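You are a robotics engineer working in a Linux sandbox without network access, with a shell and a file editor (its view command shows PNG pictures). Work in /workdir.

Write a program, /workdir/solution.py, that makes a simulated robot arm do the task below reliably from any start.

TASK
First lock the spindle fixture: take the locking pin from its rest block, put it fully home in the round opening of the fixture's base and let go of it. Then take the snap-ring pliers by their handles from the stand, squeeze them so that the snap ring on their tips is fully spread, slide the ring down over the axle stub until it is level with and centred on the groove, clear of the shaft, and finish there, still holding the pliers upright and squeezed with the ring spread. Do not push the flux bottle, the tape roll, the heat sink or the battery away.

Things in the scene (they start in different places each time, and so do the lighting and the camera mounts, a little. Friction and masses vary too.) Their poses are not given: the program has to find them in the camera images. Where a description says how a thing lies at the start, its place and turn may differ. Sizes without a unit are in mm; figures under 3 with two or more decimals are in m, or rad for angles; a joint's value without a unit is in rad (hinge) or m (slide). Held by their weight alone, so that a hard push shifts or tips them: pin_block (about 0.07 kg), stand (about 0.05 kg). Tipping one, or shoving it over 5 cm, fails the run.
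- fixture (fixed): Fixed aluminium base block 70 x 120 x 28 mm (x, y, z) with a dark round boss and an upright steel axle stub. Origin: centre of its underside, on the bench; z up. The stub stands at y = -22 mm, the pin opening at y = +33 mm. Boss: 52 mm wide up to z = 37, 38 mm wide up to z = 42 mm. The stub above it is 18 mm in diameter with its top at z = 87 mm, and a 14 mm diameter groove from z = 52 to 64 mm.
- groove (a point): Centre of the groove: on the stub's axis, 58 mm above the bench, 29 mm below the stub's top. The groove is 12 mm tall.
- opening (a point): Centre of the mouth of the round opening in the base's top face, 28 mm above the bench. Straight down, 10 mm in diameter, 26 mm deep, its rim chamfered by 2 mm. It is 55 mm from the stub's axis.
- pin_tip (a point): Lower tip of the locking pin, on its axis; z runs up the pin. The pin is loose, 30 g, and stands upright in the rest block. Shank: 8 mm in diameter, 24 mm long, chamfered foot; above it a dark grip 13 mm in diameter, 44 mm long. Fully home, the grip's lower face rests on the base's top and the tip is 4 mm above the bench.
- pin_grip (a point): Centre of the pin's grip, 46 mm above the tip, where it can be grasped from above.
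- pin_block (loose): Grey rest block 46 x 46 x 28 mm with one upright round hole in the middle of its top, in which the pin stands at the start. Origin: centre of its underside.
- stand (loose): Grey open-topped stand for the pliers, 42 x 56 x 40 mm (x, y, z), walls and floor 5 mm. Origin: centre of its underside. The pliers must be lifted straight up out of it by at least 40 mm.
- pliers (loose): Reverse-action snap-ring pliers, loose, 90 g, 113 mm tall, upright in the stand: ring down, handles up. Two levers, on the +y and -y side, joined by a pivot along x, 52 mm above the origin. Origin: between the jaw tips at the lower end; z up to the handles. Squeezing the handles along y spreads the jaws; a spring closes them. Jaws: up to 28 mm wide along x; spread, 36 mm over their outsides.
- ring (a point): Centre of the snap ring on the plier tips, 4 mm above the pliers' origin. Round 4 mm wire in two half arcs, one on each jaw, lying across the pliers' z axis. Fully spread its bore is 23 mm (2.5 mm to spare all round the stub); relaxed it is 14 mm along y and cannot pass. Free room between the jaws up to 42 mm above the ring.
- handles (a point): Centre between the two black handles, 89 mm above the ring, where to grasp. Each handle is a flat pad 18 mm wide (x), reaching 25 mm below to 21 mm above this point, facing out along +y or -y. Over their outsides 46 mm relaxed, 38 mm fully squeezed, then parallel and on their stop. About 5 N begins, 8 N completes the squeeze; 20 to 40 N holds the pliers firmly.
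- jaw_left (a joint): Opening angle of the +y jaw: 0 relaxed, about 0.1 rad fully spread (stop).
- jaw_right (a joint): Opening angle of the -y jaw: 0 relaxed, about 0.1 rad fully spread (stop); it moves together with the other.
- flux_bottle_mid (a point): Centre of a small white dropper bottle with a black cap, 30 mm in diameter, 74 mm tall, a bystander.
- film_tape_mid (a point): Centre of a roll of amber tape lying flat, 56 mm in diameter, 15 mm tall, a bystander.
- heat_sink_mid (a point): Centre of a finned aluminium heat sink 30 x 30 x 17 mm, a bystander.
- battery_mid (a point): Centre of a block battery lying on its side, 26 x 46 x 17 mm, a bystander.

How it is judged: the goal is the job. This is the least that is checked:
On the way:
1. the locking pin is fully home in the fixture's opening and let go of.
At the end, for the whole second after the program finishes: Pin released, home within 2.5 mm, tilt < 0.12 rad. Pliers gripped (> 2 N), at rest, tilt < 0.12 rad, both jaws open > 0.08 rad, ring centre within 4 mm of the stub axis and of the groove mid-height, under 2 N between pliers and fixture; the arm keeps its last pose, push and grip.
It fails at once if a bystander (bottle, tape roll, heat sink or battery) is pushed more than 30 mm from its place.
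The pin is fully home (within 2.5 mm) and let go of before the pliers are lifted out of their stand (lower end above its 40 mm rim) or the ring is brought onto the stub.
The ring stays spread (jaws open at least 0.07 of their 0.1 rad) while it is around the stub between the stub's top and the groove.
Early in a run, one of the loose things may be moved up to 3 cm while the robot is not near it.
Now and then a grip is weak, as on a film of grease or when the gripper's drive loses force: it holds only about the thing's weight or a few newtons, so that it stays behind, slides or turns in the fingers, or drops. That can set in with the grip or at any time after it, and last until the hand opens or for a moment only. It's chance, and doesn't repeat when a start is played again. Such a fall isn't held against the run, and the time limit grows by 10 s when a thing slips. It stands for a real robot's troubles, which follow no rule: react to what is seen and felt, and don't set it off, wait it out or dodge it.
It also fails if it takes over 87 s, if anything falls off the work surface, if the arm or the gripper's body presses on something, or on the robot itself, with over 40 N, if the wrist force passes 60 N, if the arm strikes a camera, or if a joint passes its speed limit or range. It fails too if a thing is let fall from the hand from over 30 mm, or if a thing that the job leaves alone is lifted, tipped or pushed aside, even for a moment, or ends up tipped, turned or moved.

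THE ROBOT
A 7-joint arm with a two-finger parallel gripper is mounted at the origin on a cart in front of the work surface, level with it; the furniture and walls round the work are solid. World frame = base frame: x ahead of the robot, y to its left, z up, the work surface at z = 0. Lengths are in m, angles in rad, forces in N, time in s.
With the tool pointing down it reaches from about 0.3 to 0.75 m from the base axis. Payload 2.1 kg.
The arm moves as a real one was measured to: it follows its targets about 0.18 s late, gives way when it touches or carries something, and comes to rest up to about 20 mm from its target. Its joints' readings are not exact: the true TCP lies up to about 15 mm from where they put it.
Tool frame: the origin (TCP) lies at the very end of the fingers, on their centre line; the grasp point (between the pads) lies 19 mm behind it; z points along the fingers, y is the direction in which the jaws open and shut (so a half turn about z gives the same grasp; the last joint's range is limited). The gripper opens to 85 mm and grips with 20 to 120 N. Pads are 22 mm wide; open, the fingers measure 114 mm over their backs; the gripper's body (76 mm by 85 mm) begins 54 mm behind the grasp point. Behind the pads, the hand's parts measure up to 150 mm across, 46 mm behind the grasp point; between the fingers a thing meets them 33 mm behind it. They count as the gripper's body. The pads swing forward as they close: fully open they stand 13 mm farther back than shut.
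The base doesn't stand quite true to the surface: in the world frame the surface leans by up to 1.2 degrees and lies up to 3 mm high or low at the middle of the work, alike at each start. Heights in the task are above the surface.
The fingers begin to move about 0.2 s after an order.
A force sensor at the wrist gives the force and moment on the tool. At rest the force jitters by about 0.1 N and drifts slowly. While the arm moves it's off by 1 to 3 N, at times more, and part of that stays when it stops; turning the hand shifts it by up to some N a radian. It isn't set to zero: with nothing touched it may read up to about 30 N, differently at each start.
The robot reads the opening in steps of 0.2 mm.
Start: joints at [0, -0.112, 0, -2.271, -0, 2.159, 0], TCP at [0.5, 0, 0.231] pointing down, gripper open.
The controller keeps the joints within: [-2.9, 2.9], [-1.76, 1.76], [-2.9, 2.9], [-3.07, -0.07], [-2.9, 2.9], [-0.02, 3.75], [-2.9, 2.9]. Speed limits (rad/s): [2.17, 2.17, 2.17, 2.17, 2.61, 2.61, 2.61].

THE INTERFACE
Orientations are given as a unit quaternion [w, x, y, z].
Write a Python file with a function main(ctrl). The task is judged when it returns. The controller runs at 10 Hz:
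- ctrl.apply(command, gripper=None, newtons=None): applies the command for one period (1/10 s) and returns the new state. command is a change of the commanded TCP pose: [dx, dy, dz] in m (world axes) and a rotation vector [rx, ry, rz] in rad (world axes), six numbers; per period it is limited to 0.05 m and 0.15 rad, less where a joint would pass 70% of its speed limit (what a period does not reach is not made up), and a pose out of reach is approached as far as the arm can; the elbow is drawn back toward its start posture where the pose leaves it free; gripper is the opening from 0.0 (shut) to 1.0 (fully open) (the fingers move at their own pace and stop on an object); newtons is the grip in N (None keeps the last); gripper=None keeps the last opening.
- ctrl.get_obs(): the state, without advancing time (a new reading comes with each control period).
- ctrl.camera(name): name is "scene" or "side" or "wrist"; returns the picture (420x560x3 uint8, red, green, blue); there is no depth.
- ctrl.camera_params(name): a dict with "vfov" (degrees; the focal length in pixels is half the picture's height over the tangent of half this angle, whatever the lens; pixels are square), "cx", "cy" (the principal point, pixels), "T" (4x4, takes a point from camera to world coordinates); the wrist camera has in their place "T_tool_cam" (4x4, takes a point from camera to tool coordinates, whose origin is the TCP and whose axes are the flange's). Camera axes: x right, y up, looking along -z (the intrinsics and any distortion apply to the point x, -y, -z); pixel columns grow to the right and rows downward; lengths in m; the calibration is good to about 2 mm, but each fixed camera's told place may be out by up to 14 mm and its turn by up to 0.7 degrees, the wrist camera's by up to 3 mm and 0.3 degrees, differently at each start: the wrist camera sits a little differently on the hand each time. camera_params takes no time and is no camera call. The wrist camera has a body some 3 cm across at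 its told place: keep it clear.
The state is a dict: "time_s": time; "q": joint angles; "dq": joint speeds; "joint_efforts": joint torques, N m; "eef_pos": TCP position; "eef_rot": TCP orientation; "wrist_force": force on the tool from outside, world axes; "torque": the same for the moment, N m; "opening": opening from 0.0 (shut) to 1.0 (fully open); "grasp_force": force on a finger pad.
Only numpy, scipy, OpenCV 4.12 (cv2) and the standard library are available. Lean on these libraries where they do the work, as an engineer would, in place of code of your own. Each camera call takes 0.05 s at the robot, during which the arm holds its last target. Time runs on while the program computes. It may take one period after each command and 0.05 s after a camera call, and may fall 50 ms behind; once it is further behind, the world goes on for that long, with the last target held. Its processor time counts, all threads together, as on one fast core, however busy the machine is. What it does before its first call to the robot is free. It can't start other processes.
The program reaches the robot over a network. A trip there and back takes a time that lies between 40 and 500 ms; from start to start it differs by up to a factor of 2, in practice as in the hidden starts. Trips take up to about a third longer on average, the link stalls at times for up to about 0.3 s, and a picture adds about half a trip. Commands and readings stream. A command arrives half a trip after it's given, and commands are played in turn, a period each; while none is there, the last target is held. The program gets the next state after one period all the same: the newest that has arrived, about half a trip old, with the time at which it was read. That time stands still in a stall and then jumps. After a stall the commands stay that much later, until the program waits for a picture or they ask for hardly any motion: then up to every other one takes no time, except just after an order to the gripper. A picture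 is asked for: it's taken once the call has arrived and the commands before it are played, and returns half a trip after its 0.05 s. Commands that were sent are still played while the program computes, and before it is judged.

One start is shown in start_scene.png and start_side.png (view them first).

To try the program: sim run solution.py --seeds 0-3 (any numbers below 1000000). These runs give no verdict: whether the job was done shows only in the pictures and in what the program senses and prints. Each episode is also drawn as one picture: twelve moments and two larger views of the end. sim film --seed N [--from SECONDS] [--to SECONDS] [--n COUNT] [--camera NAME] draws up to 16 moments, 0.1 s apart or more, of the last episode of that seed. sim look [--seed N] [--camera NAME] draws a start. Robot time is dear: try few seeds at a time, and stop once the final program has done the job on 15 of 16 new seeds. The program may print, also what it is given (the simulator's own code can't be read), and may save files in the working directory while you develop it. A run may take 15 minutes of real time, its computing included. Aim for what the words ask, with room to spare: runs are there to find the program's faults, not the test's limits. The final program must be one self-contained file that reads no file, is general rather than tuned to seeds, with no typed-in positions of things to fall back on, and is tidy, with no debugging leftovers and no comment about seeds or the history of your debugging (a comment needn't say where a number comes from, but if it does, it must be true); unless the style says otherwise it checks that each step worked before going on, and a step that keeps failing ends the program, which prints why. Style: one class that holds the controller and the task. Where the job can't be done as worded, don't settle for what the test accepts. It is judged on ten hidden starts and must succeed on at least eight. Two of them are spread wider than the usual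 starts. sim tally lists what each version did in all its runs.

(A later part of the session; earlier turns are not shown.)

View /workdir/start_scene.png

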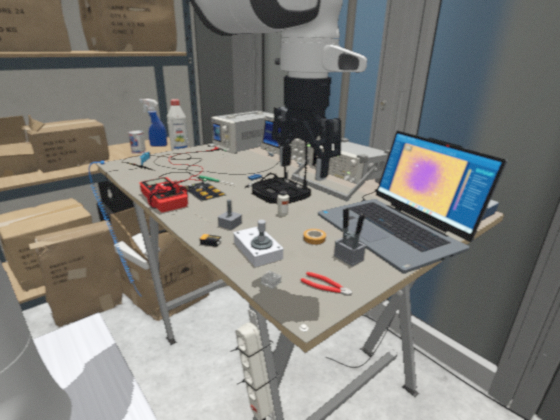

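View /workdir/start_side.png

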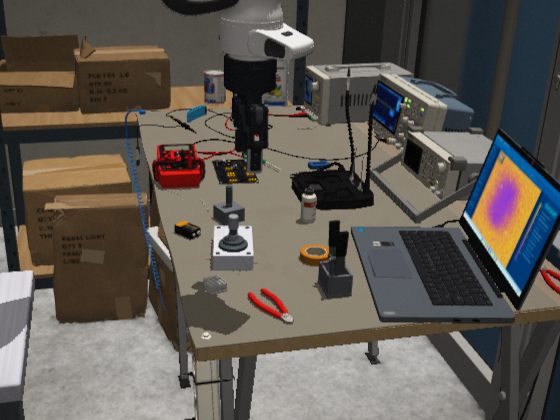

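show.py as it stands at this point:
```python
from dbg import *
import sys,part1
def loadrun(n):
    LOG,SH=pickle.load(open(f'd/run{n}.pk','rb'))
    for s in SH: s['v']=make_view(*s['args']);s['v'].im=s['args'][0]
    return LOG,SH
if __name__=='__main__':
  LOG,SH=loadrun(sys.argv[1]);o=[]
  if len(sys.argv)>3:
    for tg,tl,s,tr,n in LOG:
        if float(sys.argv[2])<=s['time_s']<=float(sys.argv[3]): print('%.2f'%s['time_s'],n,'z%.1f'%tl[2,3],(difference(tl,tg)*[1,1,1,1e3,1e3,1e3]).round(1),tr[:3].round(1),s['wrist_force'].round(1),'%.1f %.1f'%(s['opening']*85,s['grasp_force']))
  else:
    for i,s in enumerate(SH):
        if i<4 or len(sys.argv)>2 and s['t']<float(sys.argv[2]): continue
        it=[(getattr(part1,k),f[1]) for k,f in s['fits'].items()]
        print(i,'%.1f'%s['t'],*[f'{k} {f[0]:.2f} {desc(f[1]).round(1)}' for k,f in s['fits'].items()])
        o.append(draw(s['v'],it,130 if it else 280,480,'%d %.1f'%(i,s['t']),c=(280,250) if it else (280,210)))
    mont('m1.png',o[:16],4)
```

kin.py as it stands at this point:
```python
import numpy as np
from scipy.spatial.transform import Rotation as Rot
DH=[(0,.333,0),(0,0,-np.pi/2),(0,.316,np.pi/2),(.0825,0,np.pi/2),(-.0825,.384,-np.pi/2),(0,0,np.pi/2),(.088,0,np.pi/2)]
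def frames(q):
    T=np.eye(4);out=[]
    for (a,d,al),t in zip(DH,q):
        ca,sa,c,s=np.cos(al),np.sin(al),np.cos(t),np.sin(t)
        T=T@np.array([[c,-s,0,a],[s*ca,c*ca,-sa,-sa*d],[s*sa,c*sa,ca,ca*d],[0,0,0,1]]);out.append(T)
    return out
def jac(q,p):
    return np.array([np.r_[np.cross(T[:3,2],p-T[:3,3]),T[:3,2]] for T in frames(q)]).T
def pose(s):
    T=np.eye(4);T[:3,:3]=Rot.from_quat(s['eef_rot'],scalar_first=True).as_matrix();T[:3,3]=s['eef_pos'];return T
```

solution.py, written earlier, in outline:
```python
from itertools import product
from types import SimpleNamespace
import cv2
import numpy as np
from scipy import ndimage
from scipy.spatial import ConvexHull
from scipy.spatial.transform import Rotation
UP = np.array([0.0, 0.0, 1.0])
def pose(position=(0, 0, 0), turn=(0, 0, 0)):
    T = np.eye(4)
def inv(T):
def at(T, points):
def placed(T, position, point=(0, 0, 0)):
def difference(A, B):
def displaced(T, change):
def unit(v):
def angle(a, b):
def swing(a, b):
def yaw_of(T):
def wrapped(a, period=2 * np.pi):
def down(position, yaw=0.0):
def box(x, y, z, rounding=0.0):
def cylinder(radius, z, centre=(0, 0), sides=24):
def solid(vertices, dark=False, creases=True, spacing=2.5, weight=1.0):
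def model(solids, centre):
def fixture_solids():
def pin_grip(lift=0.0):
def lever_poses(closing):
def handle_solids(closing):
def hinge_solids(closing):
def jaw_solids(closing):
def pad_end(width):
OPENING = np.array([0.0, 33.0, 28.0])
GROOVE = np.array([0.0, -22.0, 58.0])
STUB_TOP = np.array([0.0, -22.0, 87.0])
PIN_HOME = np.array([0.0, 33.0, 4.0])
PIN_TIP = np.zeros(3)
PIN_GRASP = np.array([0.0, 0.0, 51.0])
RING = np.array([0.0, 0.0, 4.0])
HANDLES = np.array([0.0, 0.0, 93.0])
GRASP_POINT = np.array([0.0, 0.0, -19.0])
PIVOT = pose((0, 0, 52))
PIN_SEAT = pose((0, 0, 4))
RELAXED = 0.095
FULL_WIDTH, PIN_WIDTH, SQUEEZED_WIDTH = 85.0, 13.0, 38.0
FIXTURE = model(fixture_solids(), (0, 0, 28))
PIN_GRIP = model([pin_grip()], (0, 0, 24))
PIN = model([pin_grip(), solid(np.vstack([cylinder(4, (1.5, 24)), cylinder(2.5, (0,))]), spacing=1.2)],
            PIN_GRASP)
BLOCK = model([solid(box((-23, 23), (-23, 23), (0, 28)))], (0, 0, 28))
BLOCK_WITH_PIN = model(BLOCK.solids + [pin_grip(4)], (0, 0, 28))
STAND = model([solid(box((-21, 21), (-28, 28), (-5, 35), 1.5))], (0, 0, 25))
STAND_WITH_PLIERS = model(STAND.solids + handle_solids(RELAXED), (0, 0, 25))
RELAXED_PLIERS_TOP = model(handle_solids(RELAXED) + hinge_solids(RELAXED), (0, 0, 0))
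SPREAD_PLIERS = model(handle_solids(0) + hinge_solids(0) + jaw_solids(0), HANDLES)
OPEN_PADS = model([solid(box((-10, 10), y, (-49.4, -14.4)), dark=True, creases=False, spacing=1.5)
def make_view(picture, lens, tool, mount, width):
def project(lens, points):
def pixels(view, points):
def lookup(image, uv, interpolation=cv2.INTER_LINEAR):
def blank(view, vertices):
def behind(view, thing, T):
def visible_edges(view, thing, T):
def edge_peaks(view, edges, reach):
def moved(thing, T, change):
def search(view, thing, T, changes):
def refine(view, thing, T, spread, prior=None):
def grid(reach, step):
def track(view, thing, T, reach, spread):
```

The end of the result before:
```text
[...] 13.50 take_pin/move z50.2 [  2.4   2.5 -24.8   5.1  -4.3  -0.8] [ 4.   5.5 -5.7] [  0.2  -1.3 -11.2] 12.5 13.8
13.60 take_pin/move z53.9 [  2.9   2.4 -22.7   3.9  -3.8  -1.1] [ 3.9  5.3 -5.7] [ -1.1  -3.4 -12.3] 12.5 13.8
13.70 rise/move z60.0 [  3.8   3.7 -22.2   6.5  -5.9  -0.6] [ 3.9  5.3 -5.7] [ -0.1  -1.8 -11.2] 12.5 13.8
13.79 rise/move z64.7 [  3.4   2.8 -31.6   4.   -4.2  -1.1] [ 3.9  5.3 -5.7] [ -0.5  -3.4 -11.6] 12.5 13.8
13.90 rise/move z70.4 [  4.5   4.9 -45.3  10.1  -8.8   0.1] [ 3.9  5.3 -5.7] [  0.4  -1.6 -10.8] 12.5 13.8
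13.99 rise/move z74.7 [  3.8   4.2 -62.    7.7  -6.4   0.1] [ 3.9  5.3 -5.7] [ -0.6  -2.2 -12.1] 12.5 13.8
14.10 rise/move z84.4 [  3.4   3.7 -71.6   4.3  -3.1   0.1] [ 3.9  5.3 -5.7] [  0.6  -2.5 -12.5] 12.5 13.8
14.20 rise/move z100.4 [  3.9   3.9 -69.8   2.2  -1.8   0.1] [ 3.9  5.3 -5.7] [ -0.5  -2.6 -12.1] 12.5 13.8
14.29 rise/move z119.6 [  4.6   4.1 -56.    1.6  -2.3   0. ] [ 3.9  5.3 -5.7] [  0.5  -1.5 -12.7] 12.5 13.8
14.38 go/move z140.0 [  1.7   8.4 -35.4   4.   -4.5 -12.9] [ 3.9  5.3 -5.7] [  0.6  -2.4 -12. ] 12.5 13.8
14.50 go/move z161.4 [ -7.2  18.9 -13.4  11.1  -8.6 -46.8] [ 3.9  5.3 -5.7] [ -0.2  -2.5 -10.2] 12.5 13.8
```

```bash
cd /workdir; cat > t4.py <<'E'
from show import *
o=[]
for n in (2,3):
    LOG,SH=loadrun(n);s=SH[6];print(desc(s['held']),desc(inv(s['v'].tool)@s['fits']['PIN'][1]))
    o+=[draw(s['v'],[],65,650,c=(280,310)),draw(s['v'],[(PIN,s['v'].tool@s['held'])],65,650,c=(280,310)),draw(s['v'],[(PIN,s['fits']['PIN'][1])],65,650,c=(280,310))]
    print([(round(l[2]['time_s'],1),round(l[2]['grasp_force'])) for a,l in zip(LOG,LOG[1:]) if abs(a[2]['grasp_force']-l[2]['grasp_force'])>3])
mont('m1.png',o,3)
E
python3 t4.py; cat > a7.py <<'E'
import pickle,glob
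from kin import *
np.set_printoptions(precision=3,suppress=True,linewidth=200)
S=[]
for f in glob.glob('d/*.pk'):
    d=pickle.load(open(f,'rb'));L=[l[2] for l in d[0]] if 'run' in f else [l[1] for l in d[1]]
    for a,s,b in zip(L,L[1:],L[2:]):
        dt=b['time_s']-a['time_s']
        if .15<dt<.25 and np.abs(s['wrist_force']-L[0]['wrist_force'])[2]<2.5: S.append((s,(b['dq']-a['dq'])/dt,a,b))
A=[];y=[];W=[]
for s,dd,a,b in S:
    q=s['q'];F=frames(q);v=s['dq'];sg=np.sign(v)
    ok=(abs(v)>.01)&(a['dq']*sg>.005)&(b['dq']*sg>.005)
    if not ok.any():continue
    cols=list(np.diag(sg))+list(np.diag(sg*abs(s['joint_efforts'])*[0,1,0,0,0,0,0]))[1:2]+list(np.diag(v))+list(np.eye(7))
    cols+=[np.eye(7)[i]*dd[j] for i in range(7) for j in range(7)]
    for l in range(1,7):
        for k in range(3): cols.append(np.array([np.cross(F[j][:3,2],F[l][:3,k])[2]*(j<=l) for j in range(7)]))
    A.append(np.array(cols).T[ok]);y.append(s['joint_efforts'][ok]);W.append(np.arange(7)[ok])
A=np.vstack(A);y=np.hstack(y);W=np.hstack(W);x=np.linalg.lstsq(A,y,rcond=1e-8)[0]
print(x[:7],x[7],x[8:15],[(A@x-y)[W==j].std().round(2) for j in range(7)])
E
python3 a7.py
```

View /workdir/m1.png

```text
[  2.11   1.14  32.34 -29.62 -11.37  -0.1 ] [ 0.66 -0.11 33.99 11.88 -2.61 -0.18]
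[(12.9, 35), (13.1, 19), (13.2, 14), (22.2, 37)]
[  0.98   1.26  31.86 -22.85 -11.79  -0.07] [ 0.67 -0.05 32.93  3.09 -2.68 -0.21]
[(14.6, 35)]
[0.668 0.958 0.707 0.969 0.812 0.485 0.478] 0.007842311307398472 [1.216 0.169 1.334 0.502 0.005 0.151 0.073] [np.float64(0.33), np.float64(0.61), np.float64(0.34), np.float64(0.67), np.float64(0.1), np.float64(0.2), np.float64(0.12)]
```

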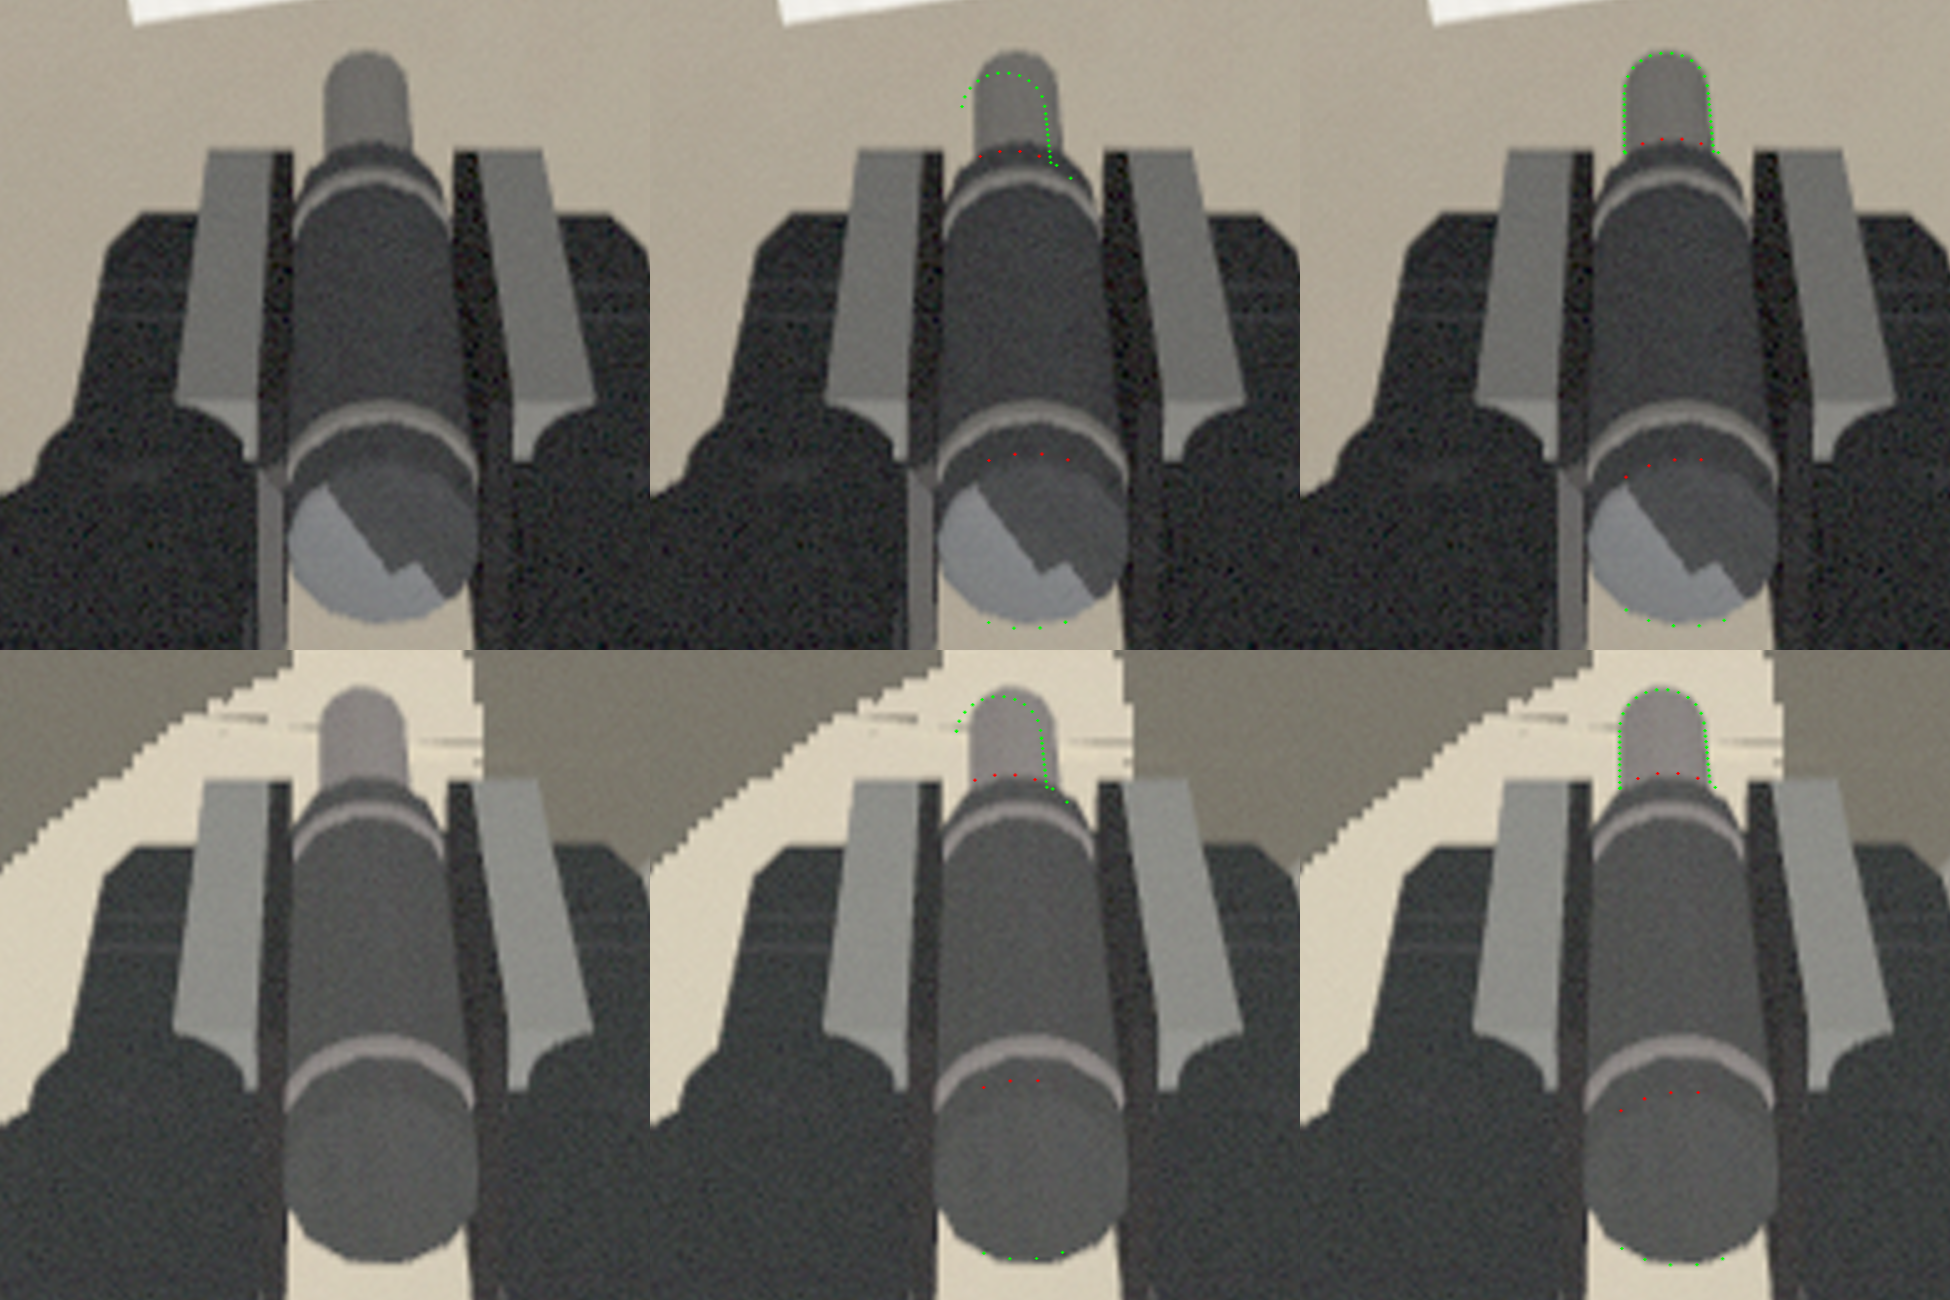

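```bash
cd /workdir; cat > arm.py <<'E'
from kin import *
MS=[4.97,.647,3.229,3.588,1.226,1.667,.735+1.1]
CM=np.array([[.004,.002,-.05],[-.003,-.029,.003],[.028,.039,-.067],[-.053,.104,.027],[-.012,.041,-.038],[.06,-.014,-.011],[0,0,.125]])
IN=[.02,.02,.03,.025,.02,.004,.008]
q0=np.array([0,-.112,0,-2.271,0,2.159,0])
def fk(q):
    T=frames(q)[-1].copy();T[:3,3]+=T[:3,2]*.2804;return T
def ikstep(q,d,k=.04):
    T=fk(q);Rt=Rot.from_rotvec(d[3:]).as_matrix()@T[:3,:3];pt=T[:3,3]+d[:3]
    J=jac(q,T[:3,3]);q=q+(np.eye(7)-np.linalg.pinv(J)@J)@((q0-q)*[0,0,1,0,0,0,0])*2*k
    for _ in range(2):
        T=fk(q);q=q+np.linalg.pinv(jac(q,T[:3,3]))@np.r_[pt-T[:3,3],Rot.from_matrix(Rt@T[:3,:3].T).as_rotvec()]
    return q
def mats(q,arm=.15):
    F=frames(q);M=np.eye(7)*arm;Z=np.array([f[:3,2] for f in F]);O=np.array([f[:3,3] for f in F])
    for l in range(7):
        m=(np.arange(7)<=l)[:,None];Jv=np.cross(Z,F[l][:3,:3]@CM[l]+O[l]-O)*m;M+=MS[l]*Jv@Jv.T+IN[l]*(Z*m)@(Z*m).T
    J=np.c_[np.cross(Z,O[-1]+Z[-1]*.107-O),Z].T
    return M,J.T@np.diag([400,400,400,15,15,15])@J+np.diag([40,30,50,25,35,25,10]),J.T@np.diag([37,37,37,2,2,2])@J+np.diag([4,6,5,5,3,2,1])
def period(q,v,lam,qa,qb,f,b,ramp,m,n=20):
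    # batched over leading axis
    M,K,D=m;h=.1/n;A=np.linalg.inv(M+h*D);out=[];dg=np.diag(A)
    for i in range(n):
        qc=qa+(qb-qa)*np.minimum(1,(i+1)*h/ramp)
        v=(v@M+h*((qc-q)@K+b+lam))@A
        for _ in range(2):
          for j in range(7):
            new=np.clip(lam[...,j]-v[...,j]/(h*dg[j]),-f[...,j],f[...,j]);v=v+h*(new-lam[...,j])[...,None]*A[j];lam[...,j]=new
        q=q+h*v;out.append(q)
    return q,v,lam,out
E
cat > a8.py <<'E'
import pickle,os
os.environ['OPENBLAS_NUM_THREADS']='1'
from arm import *
import solution as S
np.set_printoptions(precision=2,suppress=True,linewidth=200)
runs=[]
for n in (2,3):
    LOG,SH=pickle.load(open(f'd/run{n}.pk','rb'));prev=LOG[0][0];ph=1;tr=np.zeros(6);qs=LOG[0][2]['q'];ds=[]
    # which moves dithered is recomputed from their extent
    i=0;dith=[]
    while i<len(LOG):
        j=i
        while j<len(LOG) and LOG[j][4]==LOG[i][4]:j+=1
        k=LOG[i][4].split('/')[1];p=S.difference(LOG[j-1][0],LOG[max(i-1,0)][0])
        dith+=[k!='hold' and (k!='move' or np.linalg.norm(p[:3])+200*np.linalg.norm(p[3:])<8*(j-i))]*(j-i);i=j
    for l,di in zip(LOG,dith):
        ph=-ph;c=S.displaced(S.displaced(l[0],tr),S.compliance(qs)@(S.SAG_TORQUE+di*ph*S.DITHER_TORQUE));d=S.difference(c,prev);d[:3]/=1e3;ds.append(d);prev=c;tr=l[3];qs=l[2]['q']
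    looks=[i for i,l in enumerate(LOG) if l[4]=='look/hold']
    runs.append((ds,{i:s['args'][2] for i,s in zip(looks,SH)}))
P,log,shots=pickle.load(open('d/p2.pk','rb'))
def mm(s): T=pose(s);T[:3,3]*=1e3;return T
runs.append(([l[2] for l in log[:375]],{i:mm(log[i][1]) for i in range(20,373) if all(np.abs(log[j][2]).max()<1e-9 for j in range(i-5,i+1)) and np.abs(log[i+1][2]).max()>1e-9}))
pre=[]
for ds,ch in runs:
    Q=[q0]
    for d in ds:Q.append(ikstep(Q[-1],d))
    pre.append((Q,[mats(q) for q in Q],ch))
def res(X):
    r=[]
    for Q,Ms,ch in pre:
        q=np.tile(q0,(len(X),1));v=q*0;lam=q*0
        for i in range(len(Q)-1):
            q,v,lam,_=period(q,v,lam,Q[i],Q[i+1],X[:,:7],X[:,7:14],X[:,14:]*.1,Ms[i],10)
            if i in ch:
                for _ in range(2):q,v,lam,_=period(q,v,lam,Q[i+1],Q[i+1],X[:,:7],X[:,7:14],1,Ms[i],10)
                o=[]
                for qq in q: T=fk(qq);T[:3,3]*=1e3;o.append(S.difference(T,ch[i])*[1,1,1,200,200,200])
                r.append(o)
    return np.concatenate(r,1)
x=np.r_[.67,1.4,.7,1,.8,.5,.48,0,1,0,0,0,0,0,.4]
for it in range(6):
    R=res(np.vstack([x,x+.08*np.eye(15)]));J=(R[1:]-R[0]).T/.08;w=1/(1+(R[0]/1.5)**2)
    print(x,np.median(abs(R[0].reshape(-1,6)),0),R[0].reshape(-1,6).std(0))
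    x=x-np.linalg.solve(J.T@(w[:,None]*J)+10*np.eye(15),J.T@(w*R[0]));x[14]=np.clip(x[14],.1,.9)
E
cp solution.py sol_v1.py; cp d/run2.pk d/v1_2.pkl; cp d/run3.pk d/v1_3.pkl; time python3 a8.py
```

```text
[0.67 1.4  0.7  1.   0.8  0.5  0.48 0.   1.   0.   0.   0.   0.   0.   0.4 ] [2.42 0.73 3.49 0.33 0.67 0.31] [0.92 0.9  0.86 0.5  0.55 0.63]
[ 0.8   1.26  0.65  1.05  0.89  0.58  0.56  0.27  1.73  0.03 -1.01  0.09 -0.09 -0.04  0.63] [0.49 0.23 0.54 0.14 0.18 0.17] [0.61 0.37 0.6  0.25 0.41 0.32]
[ 0.81  1.21  0.63  1.05  0.89  0.59  0.56  0.31  1.83 -0.01 -1.15  0.09 -0.1  -0.04  0.77] [0.4  0.23 0.26 0.1  0.23 0.18] [0.55 0.38 0.59 0.21 0.36 0.33]
[ 0.81  1.19  0.64  1.05  0.88  0.59  0.56  0.33  1.85 -0.03 -1.19  0.1  -0.09 -0.05  0.82] [0.35 0.23 0.26 0.11 0.22 0.19] [0.54 0.38 0.59 0.2  0.35 0.34]
[ 0.81  1.19  0.64  1.05  0.88  0.59  0.56  0.34  1.85 -0.03 -1.2   0.1  -0.09 -0.05  0.84] [0.35 0.24 0.26 0.1  0.21 0.18] [0.54 0.39 0.59 0.2  0.35 0.34]
[ 0.81  1.19  0.64  1.05  0.88  0.59  0.56  0.34  1.85 -0.04 -1.2   0.1  -0.09 -0.05  0.84] [0.35 0.24 0.26 0.1  0.21 0.18] [0.54 0.39 0.59 0.2  0.35 0.34]

real	0m17.651s
user	0m17.499s
sys	0m0.120s
```

```bash
cd /workdir; cat > a9.py <<'E'
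import os
os.environ['OPENBLAS_NUM_THREADS']='1'
from arm import *
from itertools import product
np.set_printoptions(precision=2,suppress=True,linewidth=200)
F=np.array([.8,1.2,.65,1.05,.88,.59,.56])
def goto(p,yaw):
    q=q0.copy();d=np.r_[np.array(p)-fk(q)[:3,3],0,0,yaw]/20
    for i in range(50): q=ikstep(q,d*(i<20))
    return q
def seg(d,n,h): u=np.arange(n+1)/n;return list(np.diff(u*u*(3-2*u))[:,None]*np.r_[d,0,0,0]/1e3)+[np.zeros(6)]*h
ds=seg([0,0,-50],8,12)+seg([2,-1.5,1],1,9)+seg([-1,1,-1],1,9)+seg([0,0,-36],20,8)
SC=[];rng=np.random.default_rng(0)
for p,y,L in(([.46,.25,.24],0,.07),([.62,.1,.24],.3,.07),([.5,.05,.13],1.4,.03),([.6,.28,.13],1,.03)):
    Q=[goto(p,y)]
    for d in ds:Q.append(ikstep(Q[-1],d))
    Js=[jac(q,fk(q)[:3,3]+fk(q)[:3,2]*L) for q in Q]
    SC.append((Q,[mats(q) for q in Q],Js,F*(1+.12*rng.standard_normal(7))))
def ev(X):
    out=[]
    for Q,Ms,Js,f in SC:
        q=np.tile(Q[0],(len(X),1));v=q*0;lam=q*0;qa=q.copy();E=[]
        for i in range(len(ds)):
            dq=(Q[i+1]-Q[i])*10;J=Js[i+1]
            tau=(-1)**i*X[:,:7]*F+X[:,7:8]*F*np.tanh(dq/X[:,8:9])
            qb=Q[i+1]+tau@(np.linalg.pinv(J)@J@np.linalg.inv(Ms[i][1])).T
            q,v,lam,o=period(q,v,lam,qa,qb,f,0,.09,Ms[i],20);qa=qb
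            E.append((np.array(o)-Q[i+1])@J[:3].T*1e3)
        E=np.array(E);n=lambda a:np.linalg.norm(a,axis=-1);m=lambda i:E[i-1:i+1].mean((0,1))
        out.append(np.c_[n(m(14)),n(m(19)),n(m(26)),n(m(36)),n(E[42:,...,:2]).max((0,1)),n(m(66)),n(E[38:40]-m(39)).max((0,1))])
    return np.mean(out,0)
if __name__=='__main__':
  sg=np.array([1,-1,1,1,1,1,-1])
  X=np.array([np.r_[sg*a,g,v] for a in(1.2,1.6,2,2.5,3) for g,v in((0,1),(.5,.03),(1,.05))])
  print(np.c_[X[:,[0,7,8]],ev(X)])
  X=np.array([np.r_[2.2,np.array(s)*2.2,.7,.04] for s in product((1,-1),repeat=6)]);R=ev(X);W=np.array([.5,.5,1,1,1,.5,2])
  o=np.argsort(R@W)[:6];print(np.c_[X,R][o])
  mu=X[o[0]];sd=np.r_[np.full(7,.5),.2,.015]
  for it in range(10):
    X=mu+sd*rng.standard_normal((200,9));X[:,8]=abs(X[:,8]);X[:,:7]=X[:,:7].clip(-3,3);R=ev(X);o=np.argsort(R@W)[:25];mu=X[o].mean(0);sd=X[o].std(0)*1.2
  print(mu,mu[8],ev(mu[None]))
  for Q,Ms,Js,f in SC: dq=np.linalg.solve(Ms[30][1],mu[:7]*F);print(jac(Q[30],fk(Q[30])[:3,3])@dq*1e3,dq*1e3)
E
time python3 a9.py
```

```text
[[1.2  0.   1.   1.9  1.73 1.44 1.5  2.8  2.82 0.32]
 [1.2  0.5  0.03 1.07 1.16 1.16 1.33 1.8  2.2  0.31]
 [1.2  1.   0.05 1.37 1.24 1.08 1.37 2.16 1.9  0.31]
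 [1.6  0.   1.   1.52 1.12 0.91 0.78 2.7  1.97 0.62]
 [1.6  0.5  0.03 0.85 0.81 0.73 0.79 1.74 1.3  0.62]
 [1.6  1.   0.05 1.15 0.9  0.71 0.83 2.39 1.05 0.62]
 [2.   0.   1.   1.11 0.66 0.68 0.43 2.63 1.26 1.03]
 [2.   0.5  0.03 0.63 0.52 0.49 0.46 1.96 0.69 1.03]
 [2.   1.   0.05 0.97 0.61 0.46 0.5  2.84 0.54 1.03]
 [2.5  0.   1.   0.75 0.38 0.52 0.25 2.74 0.84 1.66]
 [2.5  0.5  0.03 0.48 0.32 0.34 0.27 2.45 0.38 1.66]
 [2.5  1.   0.05 0.82 0.39 0.3  0.29 3.45 0.24 1.66]
 [3.   0.   1.   0.53 0.24 0.44 0.2  3.08 0.66 2.32]
 [3.   0.5  0.03 0.39 0.2  0.28 0.2  3.09 0.31 2.32]
 [3.   1.   0.05 0.69 0.26 0.23 0.21 4.06 0.18 2.32]]
[[ 2.2   2.2   2.2   2.2  -2.2  -2.2   2.2   0.7   0.04  0.29  0.22  0.22  0.2   1.07  0.12  0.39]
 [ 2.2  -2.2   2.2  -2.2  -2.2   2.2   2.2   0.7   0.04  0.27  0.23  0.25  0.19  1.13  0.12  0.4 ]
 [ 2.2   2.2   2.2   2.2  -2.2  -2.2  -2.2   0.7   0.04  0.38  0.34  0.33  0.34  1.12  0.23  0.35]
 [ 2.2  -2.2   2.2  -2.2  -2.2   2.2  -2.2   0.7   0.04  0.37  0.35  0.37  0.35  1.19  0.24  0.36]
 [ 2.2   2.2  -2.2   2.2   2.2  -2.2   2.2   0.7   0.04  0.3   0.17  0.45  0.34  1.2   0.3   0.42]
 [ 2.2  -2.2  -2.2  -2.2   2.2   2.2   2.2   0.7   0.04  0.29  0.18  0.48  0.33  1.16  0.31  0.42]]
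[ 2.97  2.86  1.3   2.1  -1.87 -2.03  2.83  0.72  0.06] 0.060328975318932346 [[0.21 0.18 0.19 0.15 0.79 0.08 0.4 ]]
[  7.43   6.92  -4.51 -50.28  14.6  -43.05] [ 28.03  57.92  -8.09  68.41 -49.03 -47.18  93.75]
[ 10.01   2.98  -4.43 -45.4   22.18 -46.51] [ 22.95  56.16  -6.51  77.65 -47.02 -50.52  88.56]
[  9.11   5.03  -8.35 -33.87  31.21 -39.06] [ 26.33  57.19  -8.74  64.9  -52.08 -42.04  99.75]
[  8.86   5.87  -7.05 -45.73   5.43 -44.35] [ 20.24  55.42  -6.14  79.57 -49.32 -48.52  91.8 ]

real	0m17.233s
user	0m17.048s
sys	0m0.140s
```

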